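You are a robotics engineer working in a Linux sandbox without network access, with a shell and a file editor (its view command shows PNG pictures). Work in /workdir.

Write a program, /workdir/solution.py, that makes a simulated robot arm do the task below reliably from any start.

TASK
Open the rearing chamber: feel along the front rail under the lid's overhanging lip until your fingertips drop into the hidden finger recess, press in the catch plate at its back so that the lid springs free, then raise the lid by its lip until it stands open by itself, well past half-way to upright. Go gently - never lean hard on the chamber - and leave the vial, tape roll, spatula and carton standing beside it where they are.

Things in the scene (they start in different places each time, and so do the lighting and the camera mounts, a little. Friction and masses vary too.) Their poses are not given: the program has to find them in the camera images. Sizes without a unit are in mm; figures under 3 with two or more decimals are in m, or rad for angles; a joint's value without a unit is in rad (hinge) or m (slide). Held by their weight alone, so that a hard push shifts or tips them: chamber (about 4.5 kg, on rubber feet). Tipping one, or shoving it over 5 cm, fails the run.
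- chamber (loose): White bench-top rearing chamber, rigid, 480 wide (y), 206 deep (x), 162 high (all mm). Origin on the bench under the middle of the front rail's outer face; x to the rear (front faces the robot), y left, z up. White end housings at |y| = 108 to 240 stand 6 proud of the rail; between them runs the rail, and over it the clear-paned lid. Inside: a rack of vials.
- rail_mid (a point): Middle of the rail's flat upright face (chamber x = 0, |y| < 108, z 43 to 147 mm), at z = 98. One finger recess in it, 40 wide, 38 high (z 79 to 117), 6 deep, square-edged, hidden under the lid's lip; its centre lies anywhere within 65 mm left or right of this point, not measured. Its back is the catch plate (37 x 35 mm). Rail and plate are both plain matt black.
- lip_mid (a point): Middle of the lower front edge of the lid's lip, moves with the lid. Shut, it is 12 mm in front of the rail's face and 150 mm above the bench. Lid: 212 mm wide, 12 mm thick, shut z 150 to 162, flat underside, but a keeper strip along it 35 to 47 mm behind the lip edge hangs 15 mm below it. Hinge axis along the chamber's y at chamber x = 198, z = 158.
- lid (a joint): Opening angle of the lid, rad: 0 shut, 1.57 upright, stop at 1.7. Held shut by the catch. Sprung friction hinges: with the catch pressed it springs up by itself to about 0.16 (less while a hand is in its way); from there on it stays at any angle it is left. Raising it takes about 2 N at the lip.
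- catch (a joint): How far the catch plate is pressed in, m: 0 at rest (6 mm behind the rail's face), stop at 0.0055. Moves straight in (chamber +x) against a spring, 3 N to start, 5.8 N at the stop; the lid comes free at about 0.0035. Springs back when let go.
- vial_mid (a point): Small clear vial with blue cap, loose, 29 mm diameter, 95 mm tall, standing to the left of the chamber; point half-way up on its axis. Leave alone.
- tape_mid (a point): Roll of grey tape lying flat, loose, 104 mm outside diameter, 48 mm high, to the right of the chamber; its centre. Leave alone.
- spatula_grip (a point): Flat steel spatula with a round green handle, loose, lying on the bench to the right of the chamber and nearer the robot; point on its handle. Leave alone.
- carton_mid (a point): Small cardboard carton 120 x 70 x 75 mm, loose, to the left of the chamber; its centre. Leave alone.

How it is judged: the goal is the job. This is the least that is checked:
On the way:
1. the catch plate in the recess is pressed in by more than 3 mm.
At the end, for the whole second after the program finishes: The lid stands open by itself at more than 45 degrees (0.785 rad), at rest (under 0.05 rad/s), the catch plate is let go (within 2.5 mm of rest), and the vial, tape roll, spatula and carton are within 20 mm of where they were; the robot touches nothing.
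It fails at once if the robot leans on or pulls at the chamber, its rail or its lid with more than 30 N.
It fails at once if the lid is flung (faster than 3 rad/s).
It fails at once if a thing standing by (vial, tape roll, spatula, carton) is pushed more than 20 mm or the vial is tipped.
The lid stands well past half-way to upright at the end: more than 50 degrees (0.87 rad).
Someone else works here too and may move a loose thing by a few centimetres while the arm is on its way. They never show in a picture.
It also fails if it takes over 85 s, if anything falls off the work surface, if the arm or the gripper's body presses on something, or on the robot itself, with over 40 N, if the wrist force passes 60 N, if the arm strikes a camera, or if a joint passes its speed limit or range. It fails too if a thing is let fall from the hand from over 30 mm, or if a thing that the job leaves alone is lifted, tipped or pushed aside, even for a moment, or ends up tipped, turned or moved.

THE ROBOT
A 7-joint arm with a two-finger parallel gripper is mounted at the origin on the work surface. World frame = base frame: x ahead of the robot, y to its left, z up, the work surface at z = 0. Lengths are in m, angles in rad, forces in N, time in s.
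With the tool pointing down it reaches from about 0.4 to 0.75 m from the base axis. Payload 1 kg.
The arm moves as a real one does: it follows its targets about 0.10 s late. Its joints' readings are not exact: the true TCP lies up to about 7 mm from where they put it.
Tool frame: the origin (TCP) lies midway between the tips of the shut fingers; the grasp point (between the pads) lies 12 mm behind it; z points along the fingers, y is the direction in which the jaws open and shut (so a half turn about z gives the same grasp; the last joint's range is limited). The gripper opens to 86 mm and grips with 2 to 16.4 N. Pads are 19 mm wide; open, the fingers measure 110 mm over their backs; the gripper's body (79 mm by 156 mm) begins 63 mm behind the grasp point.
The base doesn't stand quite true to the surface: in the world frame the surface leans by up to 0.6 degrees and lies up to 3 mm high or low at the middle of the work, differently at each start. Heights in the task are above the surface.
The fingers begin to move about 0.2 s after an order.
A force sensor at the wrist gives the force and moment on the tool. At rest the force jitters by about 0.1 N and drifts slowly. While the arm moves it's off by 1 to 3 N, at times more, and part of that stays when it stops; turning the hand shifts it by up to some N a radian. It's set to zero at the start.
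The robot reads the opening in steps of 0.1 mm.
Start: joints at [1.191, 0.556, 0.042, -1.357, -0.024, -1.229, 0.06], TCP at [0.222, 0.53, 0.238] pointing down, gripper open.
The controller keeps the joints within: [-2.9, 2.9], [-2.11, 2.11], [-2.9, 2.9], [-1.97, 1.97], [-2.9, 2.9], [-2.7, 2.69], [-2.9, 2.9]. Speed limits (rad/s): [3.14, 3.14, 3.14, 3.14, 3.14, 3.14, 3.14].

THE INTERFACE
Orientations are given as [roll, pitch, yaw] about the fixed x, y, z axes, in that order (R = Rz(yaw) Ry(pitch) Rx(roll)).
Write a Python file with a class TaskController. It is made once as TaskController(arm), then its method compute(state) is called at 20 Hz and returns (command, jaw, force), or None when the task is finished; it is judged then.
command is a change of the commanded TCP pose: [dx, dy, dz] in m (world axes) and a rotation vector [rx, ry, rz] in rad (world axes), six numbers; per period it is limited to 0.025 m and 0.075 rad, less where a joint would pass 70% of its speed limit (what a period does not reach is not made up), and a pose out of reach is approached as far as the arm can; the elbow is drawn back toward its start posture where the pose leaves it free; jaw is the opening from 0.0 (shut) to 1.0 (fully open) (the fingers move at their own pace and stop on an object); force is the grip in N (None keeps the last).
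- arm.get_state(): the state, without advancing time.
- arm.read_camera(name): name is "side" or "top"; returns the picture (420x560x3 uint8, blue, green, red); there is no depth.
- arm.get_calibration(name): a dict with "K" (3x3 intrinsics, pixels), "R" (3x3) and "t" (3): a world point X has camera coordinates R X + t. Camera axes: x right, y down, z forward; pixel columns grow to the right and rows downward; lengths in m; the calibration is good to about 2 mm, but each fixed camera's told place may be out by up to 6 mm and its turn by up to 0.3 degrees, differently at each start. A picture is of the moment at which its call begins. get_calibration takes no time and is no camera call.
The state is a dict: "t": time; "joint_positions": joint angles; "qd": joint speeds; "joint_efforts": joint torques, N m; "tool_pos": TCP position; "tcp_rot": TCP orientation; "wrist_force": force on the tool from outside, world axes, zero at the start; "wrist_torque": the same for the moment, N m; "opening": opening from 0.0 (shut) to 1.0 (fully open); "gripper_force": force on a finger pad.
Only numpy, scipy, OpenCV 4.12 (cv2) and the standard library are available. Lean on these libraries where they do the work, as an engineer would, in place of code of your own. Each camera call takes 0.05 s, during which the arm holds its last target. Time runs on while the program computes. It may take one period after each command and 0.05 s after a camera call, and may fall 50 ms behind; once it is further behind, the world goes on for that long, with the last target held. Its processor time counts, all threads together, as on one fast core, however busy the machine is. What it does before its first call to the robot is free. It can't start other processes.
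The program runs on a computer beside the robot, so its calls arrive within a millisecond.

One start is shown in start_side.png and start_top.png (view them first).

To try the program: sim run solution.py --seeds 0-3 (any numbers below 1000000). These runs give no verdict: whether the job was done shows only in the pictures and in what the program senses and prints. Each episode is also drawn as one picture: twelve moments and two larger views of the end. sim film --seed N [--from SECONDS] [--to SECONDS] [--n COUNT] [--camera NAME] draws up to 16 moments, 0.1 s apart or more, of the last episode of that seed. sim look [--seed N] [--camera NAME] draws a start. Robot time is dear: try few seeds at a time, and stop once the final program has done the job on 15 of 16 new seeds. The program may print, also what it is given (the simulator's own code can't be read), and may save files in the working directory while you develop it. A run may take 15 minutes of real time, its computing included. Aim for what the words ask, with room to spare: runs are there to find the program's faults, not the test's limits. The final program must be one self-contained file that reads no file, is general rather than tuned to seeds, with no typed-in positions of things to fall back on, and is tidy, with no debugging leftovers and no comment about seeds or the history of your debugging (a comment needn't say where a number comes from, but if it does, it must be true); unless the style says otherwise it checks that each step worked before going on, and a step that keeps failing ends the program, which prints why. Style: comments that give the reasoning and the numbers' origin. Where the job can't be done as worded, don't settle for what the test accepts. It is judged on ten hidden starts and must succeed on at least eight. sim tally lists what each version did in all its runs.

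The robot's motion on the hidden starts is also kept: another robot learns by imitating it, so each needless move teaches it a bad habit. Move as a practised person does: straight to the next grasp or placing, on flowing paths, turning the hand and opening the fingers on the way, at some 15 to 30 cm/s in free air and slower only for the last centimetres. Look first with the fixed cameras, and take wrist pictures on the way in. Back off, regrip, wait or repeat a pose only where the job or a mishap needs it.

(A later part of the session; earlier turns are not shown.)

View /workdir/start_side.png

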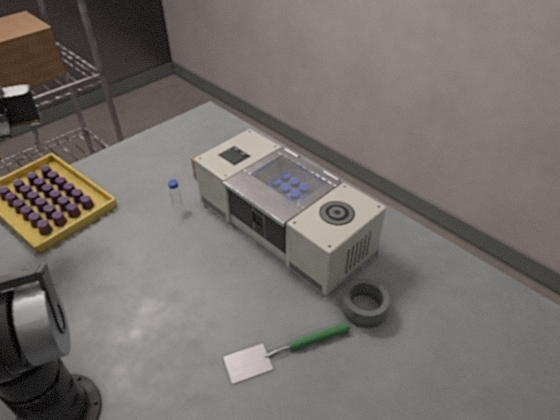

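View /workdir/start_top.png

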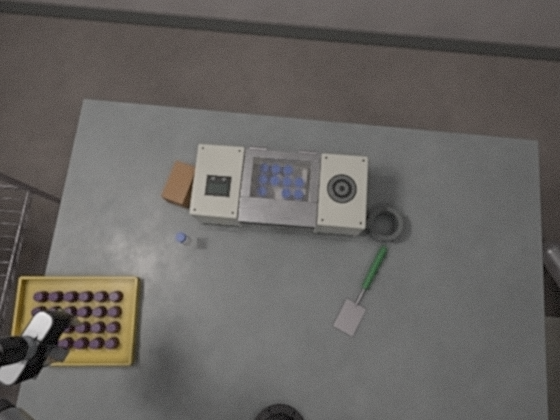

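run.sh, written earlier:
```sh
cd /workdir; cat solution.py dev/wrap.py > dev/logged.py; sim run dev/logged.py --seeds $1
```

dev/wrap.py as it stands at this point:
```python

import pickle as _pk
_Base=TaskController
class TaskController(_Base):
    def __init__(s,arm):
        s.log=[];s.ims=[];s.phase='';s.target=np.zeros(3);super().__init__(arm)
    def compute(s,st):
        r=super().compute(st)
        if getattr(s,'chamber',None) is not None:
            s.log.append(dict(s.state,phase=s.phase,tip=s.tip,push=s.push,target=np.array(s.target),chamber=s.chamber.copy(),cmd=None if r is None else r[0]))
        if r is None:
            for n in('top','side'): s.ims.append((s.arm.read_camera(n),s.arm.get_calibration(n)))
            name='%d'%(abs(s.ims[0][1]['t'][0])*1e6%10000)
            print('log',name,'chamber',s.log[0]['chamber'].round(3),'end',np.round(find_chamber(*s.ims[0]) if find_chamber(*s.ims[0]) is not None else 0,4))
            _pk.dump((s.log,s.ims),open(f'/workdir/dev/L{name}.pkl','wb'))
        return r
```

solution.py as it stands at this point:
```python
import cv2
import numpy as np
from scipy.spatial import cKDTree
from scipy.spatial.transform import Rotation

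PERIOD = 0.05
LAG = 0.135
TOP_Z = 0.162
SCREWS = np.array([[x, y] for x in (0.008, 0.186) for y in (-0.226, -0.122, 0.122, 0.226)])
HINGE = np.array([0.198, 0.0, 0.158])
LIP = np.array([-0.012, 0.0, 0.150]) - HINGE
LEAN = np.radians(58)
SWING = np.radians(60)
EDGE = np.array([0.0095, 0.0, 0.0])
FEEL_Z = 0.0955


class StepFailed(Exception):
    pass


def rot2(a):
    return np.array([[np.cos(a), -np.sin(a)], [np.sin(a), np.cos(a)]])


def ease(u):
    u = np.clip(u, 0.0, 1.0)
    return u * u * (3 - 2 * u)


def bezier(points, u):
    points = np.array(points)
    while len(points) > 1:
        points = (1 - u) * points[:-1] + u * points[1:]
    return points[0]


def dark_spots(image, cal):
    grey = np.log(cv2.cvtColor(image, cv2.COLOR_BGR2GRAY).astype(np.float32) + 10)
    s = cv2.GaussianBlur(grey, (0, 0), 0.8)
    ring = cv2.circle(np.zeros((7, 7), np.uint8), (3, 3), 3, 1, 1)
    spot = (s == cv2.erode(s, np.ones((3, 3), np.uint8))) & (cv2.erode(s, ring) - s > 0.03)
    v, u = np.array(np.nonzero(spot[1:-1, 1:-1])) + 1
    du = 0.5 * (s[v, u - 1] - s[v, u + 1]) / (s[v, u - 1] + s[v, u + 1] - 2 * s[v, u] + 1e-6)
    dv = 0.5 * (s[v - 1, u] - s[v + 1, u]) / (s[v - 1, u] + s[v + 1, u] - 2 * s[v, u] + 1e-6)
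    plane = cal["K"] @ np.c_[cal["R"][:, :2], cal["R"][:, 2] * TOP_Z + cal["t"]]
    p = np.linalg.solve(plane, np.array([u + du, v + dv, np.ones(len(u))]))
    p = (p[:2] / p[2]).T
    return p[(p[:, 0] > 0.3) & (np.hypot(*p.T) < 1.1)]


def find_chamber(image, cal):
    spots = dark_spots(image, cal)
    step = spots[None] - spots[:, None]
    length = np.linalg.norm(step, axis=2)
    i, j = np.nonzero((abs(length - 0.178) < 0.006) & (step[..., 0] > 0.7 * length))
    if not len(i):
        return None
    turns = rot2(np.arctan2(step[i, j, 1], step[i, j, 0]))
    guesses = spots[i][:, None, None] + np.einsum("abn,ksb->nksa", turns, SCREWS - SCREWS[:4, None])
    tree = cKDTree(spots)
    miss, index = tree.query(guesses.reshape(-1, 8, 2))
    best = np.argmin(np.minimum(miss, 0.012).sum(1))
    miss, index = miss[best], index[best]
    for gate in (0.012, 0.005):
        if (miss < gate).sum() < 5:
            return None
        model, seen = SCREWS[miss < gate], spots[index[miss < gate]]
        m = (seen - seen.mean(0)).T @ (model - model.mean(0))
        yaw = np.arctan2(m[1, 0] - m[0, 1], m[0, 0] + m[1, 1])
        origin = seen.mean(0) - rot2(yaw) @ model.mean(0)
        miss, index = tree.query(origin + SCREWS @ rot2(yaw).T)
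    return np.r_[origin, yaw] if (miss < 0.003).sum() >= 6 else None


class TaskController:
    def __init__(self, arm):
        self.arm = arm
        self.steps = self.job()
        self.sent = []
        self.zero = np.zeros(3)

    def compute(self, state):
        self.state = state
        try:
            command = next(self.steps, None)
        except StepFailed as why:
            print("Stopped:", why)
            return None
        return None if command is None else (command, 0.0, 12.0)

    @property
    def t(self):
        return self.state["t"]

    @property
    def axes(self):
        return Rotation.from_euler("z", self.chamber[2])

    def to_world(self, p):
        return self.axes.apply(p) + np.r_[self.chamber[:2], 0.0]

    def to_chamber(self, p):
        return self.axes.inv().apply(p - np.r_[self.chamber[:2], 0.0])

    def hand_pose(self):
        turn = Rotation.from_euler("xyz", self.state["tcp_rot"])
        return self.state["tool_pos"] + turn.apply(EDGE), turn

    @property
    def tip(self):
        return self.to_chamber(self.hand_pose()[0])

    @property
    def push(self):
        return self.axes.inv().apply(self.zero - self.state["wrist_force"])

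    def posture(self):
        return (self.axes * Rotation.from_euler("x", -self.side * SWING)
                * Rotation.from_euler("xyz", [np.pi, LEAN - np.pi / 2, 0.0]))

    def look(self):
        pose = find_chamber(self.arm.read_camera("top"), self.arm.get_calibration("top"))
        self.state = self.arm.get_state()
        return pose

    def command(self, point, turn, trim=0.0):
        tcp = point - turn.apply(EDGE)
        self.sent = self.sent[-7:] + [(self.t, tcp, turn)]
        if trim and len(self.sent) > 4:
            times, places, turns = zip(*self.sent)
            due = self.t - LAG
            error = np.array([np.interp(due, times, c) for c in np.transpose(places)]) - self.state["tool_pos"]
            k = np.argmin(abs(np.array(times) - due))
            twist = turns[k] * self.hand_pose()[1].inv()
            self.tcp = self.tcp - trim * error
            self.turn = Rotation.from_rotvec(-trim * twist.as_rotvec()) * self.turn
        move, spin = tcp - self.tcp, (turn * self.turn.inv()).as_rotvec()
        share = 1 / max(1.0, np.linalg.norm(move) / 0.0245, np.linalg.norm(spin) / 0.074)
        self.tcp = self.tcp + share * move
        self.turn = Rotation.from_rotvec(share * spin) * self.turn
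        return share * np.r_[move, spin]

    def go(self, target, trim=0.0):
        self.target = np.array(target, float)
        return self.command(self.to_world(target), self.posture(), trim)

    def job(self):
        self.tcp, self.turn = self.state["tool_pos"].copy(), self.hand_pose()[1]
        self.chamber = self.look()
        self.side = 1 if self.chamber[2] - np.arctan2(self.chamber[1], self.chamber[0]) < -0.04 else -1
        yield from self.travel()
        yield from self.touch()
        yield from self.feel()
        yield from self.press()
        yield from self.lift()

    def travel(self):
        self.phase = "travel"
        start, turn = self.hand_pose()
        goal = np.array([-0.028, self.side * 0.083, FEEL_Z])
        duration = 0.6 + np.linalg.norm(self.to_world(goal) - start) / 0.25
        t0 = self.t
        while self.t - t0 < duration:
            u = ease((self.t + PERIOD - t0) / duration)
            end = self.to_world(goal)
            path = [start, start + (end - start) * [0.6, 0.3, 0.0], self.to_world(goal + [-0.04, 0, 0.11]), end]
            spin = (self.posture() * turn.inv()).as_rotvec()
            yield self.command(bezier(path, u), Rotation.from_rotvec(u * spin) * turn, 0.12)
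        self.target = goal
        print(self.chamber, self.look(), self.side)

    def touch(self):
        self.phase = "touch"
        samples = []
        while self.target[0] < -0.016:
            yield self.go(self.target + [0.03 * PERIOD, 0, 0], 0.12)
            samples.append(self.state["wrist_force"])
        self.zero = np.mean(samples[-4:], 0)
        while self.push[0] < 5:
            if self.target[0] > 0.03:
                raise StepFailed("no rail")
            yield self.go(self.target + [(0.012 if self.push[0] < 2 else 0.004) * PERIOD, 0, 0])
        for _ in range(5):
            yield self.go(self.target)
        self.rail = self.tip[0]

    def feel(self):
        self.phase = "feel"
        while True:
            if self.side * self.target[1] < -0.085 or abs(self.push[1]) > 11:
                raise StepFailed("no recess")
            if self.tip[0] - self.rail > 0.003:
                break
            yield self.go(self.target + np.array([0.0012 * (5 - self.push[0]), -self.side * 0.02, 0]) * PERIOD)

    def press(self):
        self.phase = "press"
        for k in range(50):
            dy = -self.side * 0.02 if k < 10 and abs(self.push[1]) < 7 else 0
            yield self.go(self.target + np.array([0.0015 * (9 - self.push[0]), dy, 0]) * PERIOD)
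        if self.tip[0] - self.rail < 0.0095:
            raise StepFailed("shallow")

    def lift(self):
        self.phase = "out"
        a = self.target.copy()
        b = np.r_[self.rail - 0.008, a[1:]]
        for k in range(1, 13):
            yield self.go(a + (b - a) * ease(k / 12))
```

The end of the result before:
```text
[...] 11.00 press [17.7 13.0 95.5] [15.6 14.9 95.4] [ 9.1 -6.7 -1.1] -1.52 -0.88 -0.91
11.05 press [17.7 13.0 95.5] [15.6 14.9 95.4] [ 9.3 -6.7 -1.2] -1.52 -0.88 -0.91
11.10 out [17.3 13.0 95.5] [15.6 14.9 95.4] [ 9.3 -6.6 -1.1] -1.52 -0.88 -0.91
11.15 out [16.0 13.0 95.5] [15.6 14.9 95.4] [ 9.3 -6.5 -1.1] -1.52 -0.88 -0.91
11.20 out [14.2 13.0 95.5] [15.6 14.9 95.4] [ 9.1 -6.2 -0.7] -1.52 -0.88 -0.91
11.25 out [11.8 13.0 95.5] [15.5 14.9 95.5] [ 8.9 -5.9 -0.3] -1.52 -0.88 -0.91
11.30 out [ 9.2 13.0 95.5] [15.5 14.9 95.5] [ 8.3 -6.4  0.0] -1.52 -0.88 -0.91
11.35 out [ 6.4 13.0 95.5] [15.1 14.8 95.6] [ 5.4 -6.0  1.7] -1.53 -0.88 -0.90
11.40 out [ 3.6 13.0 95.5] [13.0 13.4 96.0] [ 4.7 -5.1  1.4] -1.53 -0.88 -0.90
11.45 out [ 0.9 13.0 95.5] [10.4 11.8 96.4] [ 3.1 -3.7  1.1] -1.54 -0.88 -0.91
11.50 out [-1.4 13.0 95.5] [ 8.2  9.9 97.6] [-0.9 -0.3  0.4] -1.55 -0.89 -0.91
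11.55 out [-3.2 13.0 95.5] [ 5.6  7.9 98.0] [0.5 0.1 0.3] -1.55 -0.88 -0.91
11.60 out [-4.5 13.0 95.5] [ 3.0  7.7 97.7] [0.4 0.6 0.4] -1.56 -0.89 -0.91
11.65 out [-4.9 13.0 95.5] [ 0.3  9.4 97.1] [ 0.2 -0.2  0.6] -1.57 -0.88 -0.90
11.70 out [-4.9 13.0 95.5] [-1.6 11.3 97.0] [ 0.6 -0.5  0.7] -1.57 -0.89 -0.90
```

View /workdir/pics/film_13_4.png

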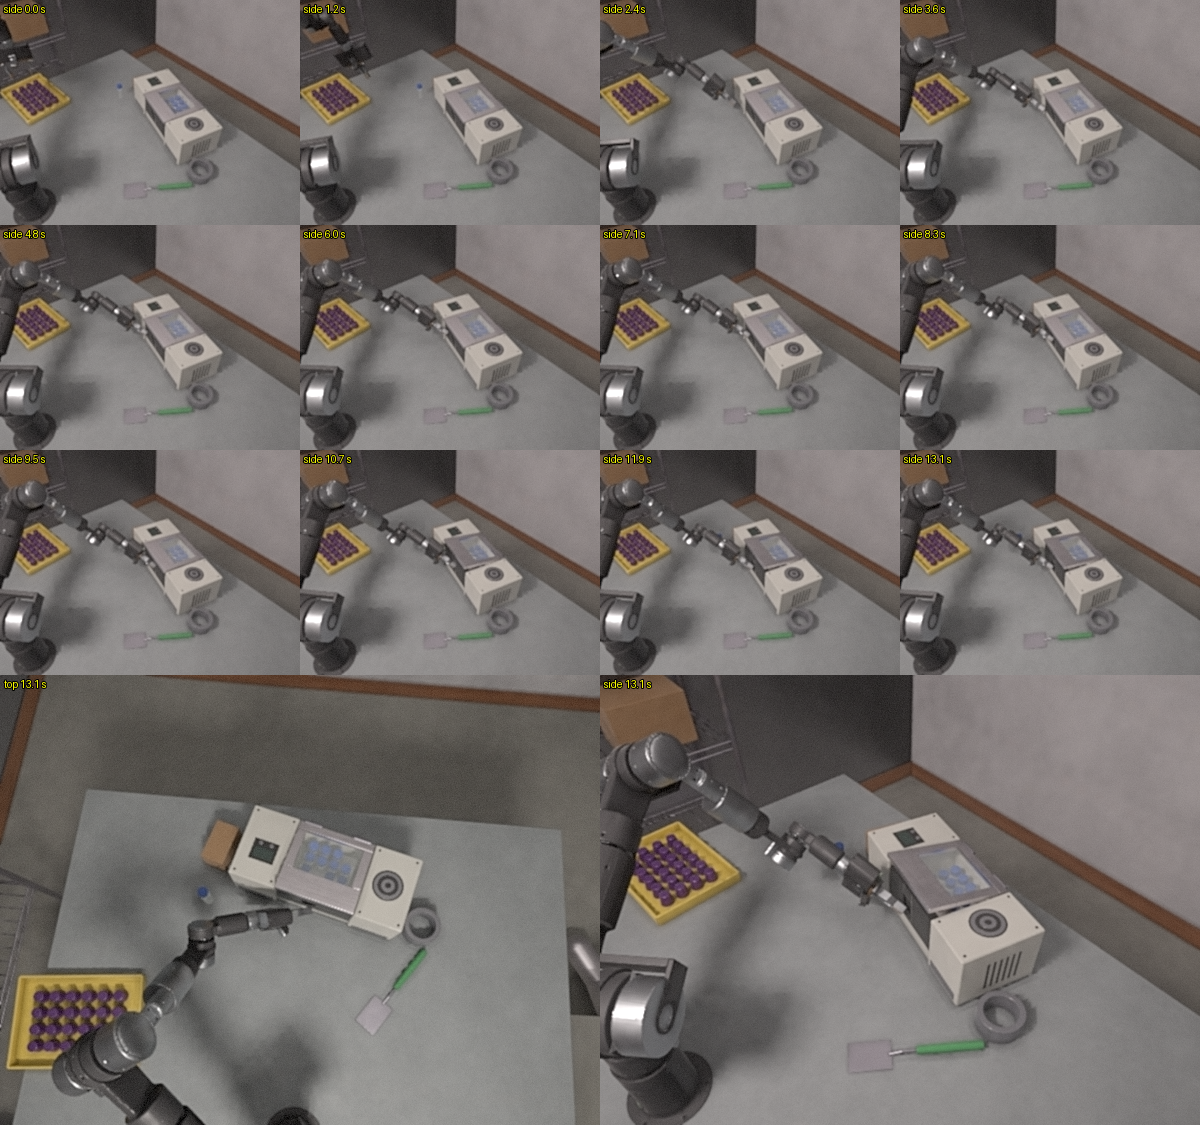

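```bash
cd /workdir; python3 - <<'E'
s=open('solution.py').read()
s=s[:s.index('    def travel(self):')]
s=s.replace("from scipy.spatial import cKDTree","from scipy.interpolate import PchipInterpolator\nfrom scipy.spatial import cKDTree")
s=s.replace("def dark_spots",'''def on_lid(point, angle):
    return HINGE + Rotation.from_euler("y", angle).apply(point)


def dark_spots''',1)
s+='''    def travel(self):
        self.phase = "travel"
        start, turn = self.hand_pose()
        goal = np.array([-0.024, self.side * 0.083, FEEL_Z])
        duration = 0.5 + np.linalg.norm(self.to_world(goal) - start) / 0.24
        t0, seen, looks = self.t, self.chamber, [duration - 1.2, duration - 0.6, duration - 0.1]
        while self.t - t0 < duration or np.any(abs(seen - self.chamber) > 1e-6):
            if looks and self.t - t0 >= looks[0]:
                looks.pop(0)
                pose = self.look()
                seen = seen if pose is None else pose
                print(round(self.t,2), pose)
            self.chamber = self.chamber + np.clip(seen - self.chamber, [-0.004, -0.004, -0.02], [0.004, 0.004, 0.02])
            u = ease((self.t + PERIOD - t0) / duration)
            end = self.to_world(goal)
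            path = [start, start + (end - start) * [0.6, 0.3, 0.0], self.to_world(goal + [-0.04, 0, 0.10]), end]
            spin = (self.posture() * turn.inv()).as_rotvec()
            yield self.command(bezier(path, u), Rotation.from_rotvec(u * spin) * turn, 0.1)
        self.target = goal

    def touch(self):
        self.phase = "touch"
        samples = []
        while self.target[0] < -0.016:
            yield self.go(self.target + [0.025 * PERIOD, 0, 0], 0.1)
            samples.append(self.state["wrist_force"])
        self.zero = np.mean(samples[-4:], 0)
        while self.push[0] < 2:
            if self.target[0] > 0.03:
                raise StepFailed("no rail")
            yield self.go(self.target + [0.02 * PERIOD, 0, 0])
        self.rail = self.tip[0]
        self.target[0] -= 0.002

    def feel(self):
        self.phase = "feel"
        self.rim = last_y = self.tip[1]
        while self.tip[0] - self.rail < 0.0025:
            x, y, _ = self.tip
            if self.side * y < -0.085 or abs(self.push[1]) > 11:
                raise StepFailed("no recess")
            if self.push[0] > 2 and x - self.rail < 0.0012:
                self.rim = y
                self.rail += np.clip(x - self.rail, -0.03 * abs(y - last_y), 0.03 * abs(y - last_y))
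            last_y = y
            inward = 0.0012 * (4 - self.push[0]) + 0.008 * (self.push[0] < 1)
            yield self.go(self.target + np.array([inward, -self.side * 0.03, 0]) * PERIOD)

    def press(self):
        self.phase = "press"
        aim = self.rim - self.side * 0.021
        t0 = self.t
        while self.push[0] < 7.5 and self.t - t0 < 4:
            dy = np.clip(aim - self.target[1], -0.0015, 0.0015)
            inward = 0.02 if self.tip[0] - self.rail < 0.004 and self.push[0] < 2 else 0.01
            yield self.go(self.target + [inward * PERIOD, dy, 0])
        print("depth", self.tip[0] - self.rail, "rail", self.rail, "rim", self.rim, self.tip)
        self.snap = True
        yield self.go(self.target)
        if self.tip[0] - self.rail < 0.0095:
            raise StepFailed("shallow")

    def lift(self):
        self.phase = "lift"
        x, y, z = self.rail, self.tip[1] + self.side * 0.008, self.target[2]
        times = [0.0, 0.55, 1.15, 1.45]
        points = [self.target, [x - 0.006, y, z + 0.004], [x - 0.004, y, 0.152], [x + 0.002, y, 0.166]]
        for u in np.linspace(0, 1, 9)[1:]:
            times.append(1.45 + 1.9 * u)
            s = np.interp(u, np.linspace(0, 1, 9), [0, .09, .22, .38, .55, .71, .85, .96, 1])
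            points.append(on_lid(LIP, 0.16 + s * (1.22 - 0.16)) + [x + 0.013, y, -0.018 - 0.005 * s])
        times.append(times[-1] + 0.6)
        points.append(points[-1] + [-0.05, 0, -0.018])
        path = PchipInterpolator(times, points)
        t0 = self.t
        while self.t - t0 < times[-1] + 0.2:
            if np.linalg.norm(self.push) > 15:
                raise StepFailed("lid stuck")
            yield self.go(path(min(self.t - t0 + PERIOD, times[-1])))
'''
open('solution.py','w').write(s)
w=open('dev/wrap.py').read()
w=w.replace("        if r is None:\n","        if getattr(s,'snap',0):\n            s.snap=False\n            for n in('top','side'): s.ims.append((s.arm.read_camera(n),s.arm.get_calibration(n)))\n        if r is None:\n")
w=w.replace("find_chamber(*s.ims[0])","find_chamber(*s.ims[-2])")
open('dev/wrap.py','w').write(w)
E
sh dev/run.sh 1-3
```

```text
seed 1: ran (13.45 s)
  peaks (forces smoothed over 0.04 s; joint_speed as a share of its limit): {'wrist_N': 9.85, 'joint_speed': 0.36}
  printed:
    2.2 [0.59201413 0.09002294 0.26800077]
    2.8 [0.59211669 0.09001515 0.26819635]
    3.3 [0.59208645 0.09003708 0.26837859]
    depth 0.011363340592861478 rail 0.004325071474323874 rim -0.046522701238249614 [ 0.01568841 -0.0263542   0.09402943]
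    log 324 chamber [0.592 0.09  0.268] end 0
seed 2: ran (12.85 s)
  peaks (forces smoothed over 0.04 s; joint_speed as a share of its limit): {'wrist_N': 13.22, 'joint_speed': 0.25}
  printed:
    2.05 [ 0.59008673 -0.03660883 -0.24600755]
    2.65 [ 0.59005478 -0.03656099 -0.24625961]
    3.15 [ 0.59003666 -0.0366475  -0.24584575]
    depth 0.011789732112322246 rail -0.006672966229851858 rim 0.038798649319468866 [0.00511677 0.01675073 0.09537128]
    log 4876 chamber [ 0.59  -0.037 -0.247] end 0
seed 3: ran (13.1 s)
  peaks (forces smoothed over 0.04 s; joint_speed as a share of its limit): {'wrist_N': 10.97, 'joint_speed': 0.4}
  printed:
    2.6 [ 0.57401819 -0.05132331  0.04939199]
    3.2 [ 0.57397805 -0.05133912  0.04952541]
    3.7 [ 0.57405765 -0.05136604  0.04955744]
    depth 0.011553823810220297 rail 0.0019568722506026932 rim -0.06509269207175844 [ 0.0135107  -0.04337634  0.09513831]
    log 2822 chamber [ 0.574 -0.051  0.049] end [ 0.5739 -0.0514  0.0494]
seed 1 drawn, picture: /workdir/pics/film_16_1.png
seed 2 drawn, picture: /workdir/pics/film_16_2.png
seed 3 drawn, picture: /workdir/pics/film_16_3.png
3 run
```

View /workdir/pics/film_16_3.png

```bash
cd /workdir; cat > dev/plot.py <<'E'
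import pickle,sys,numpy as np,cv2
out=[]
for name in sys.argv[1:]:
    log,_=pickle.load(open(f'/workdir/dev/L{name}.pkl','rb'))
    t=np.array([l['t'] for l in log]);G=lambda k:np.array([l[k] for l in log])
    tip,tg,F,q=G('tip')*1e3,G('target')*1e3,G('push'),G('joint_positions')
    v=np.r_[0,np.linalg.norm(np.diff(tip,axis=0),axis=1)/np.diff(t)]
    P=[]
    for ys,lo,hi,st in(([tip[:,0],tg[:,0]],-15,25,5),([tip[:,1],tg[:,1],tip[:,2]-100],-100,100,20),(F.T,-12,12,2),([v,-q[:,3]*200],0,400,100)):
        I=np.full((220,640,3),255,'u1');X=lambda t:(t/max(13,log[-1]['t'])*630).astype(int);Y=lambda y:np.clip((hi-y)/(hi-lo)*219,0,219).astype(int)
        for g in range(lo,hi+1,st):
            y=int(Y(np.array(g)));cv2.line(I,(0,y),(640,y),(215,)*3 if g else (120,)*3);cv2.putText(I,str(g),(0,y),0,.35,(0,0,0))
        for g in X(np.arange(40)):cv2.line(I,(g,0),(g,220),(225,)*3)
        for y,c in zip(ys,[(0,0,255),(0,150,0),(255,0,0)]):cv2.polylines(I,[np.c_[X(t),Y(y)].astype('i4')],0,c,1,16)
        P.append(I)
    cv2.putText(P[0],name,(40,20),0,.6,(0,0,0));out.append(np.vstack(P))
while len(out)%3:out.append(out[0]*0)
cv2.imwrite('/workdir/dev/b.png',np.vstack([np.hstack(out[i:i+3]) for i in range(0,len(out),3)]))
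E
python3 dev/plot.py 324 4876 2822
cat > dev/im.py <<'E'
import pickle,sys,cv2,numpy as np
rows=[np.hstack([i[70:310,150:410] for i,_ in pickle.load(open(f'/workdir/dev/L{n}.pkl','rb'))[1]]) for n in sys.argv[1:]]
cv2.imwrite('/workdir/dev/a.png',cv2.resize(np.vstack(rows),None,fx=1.9,fy=1.9,interpolation=cv2.INTER_CUBIC))
E
python3 dev/im.py 324 4876 2822
```

View /workdir/dev/a.png

View /workdir/dev/b.png

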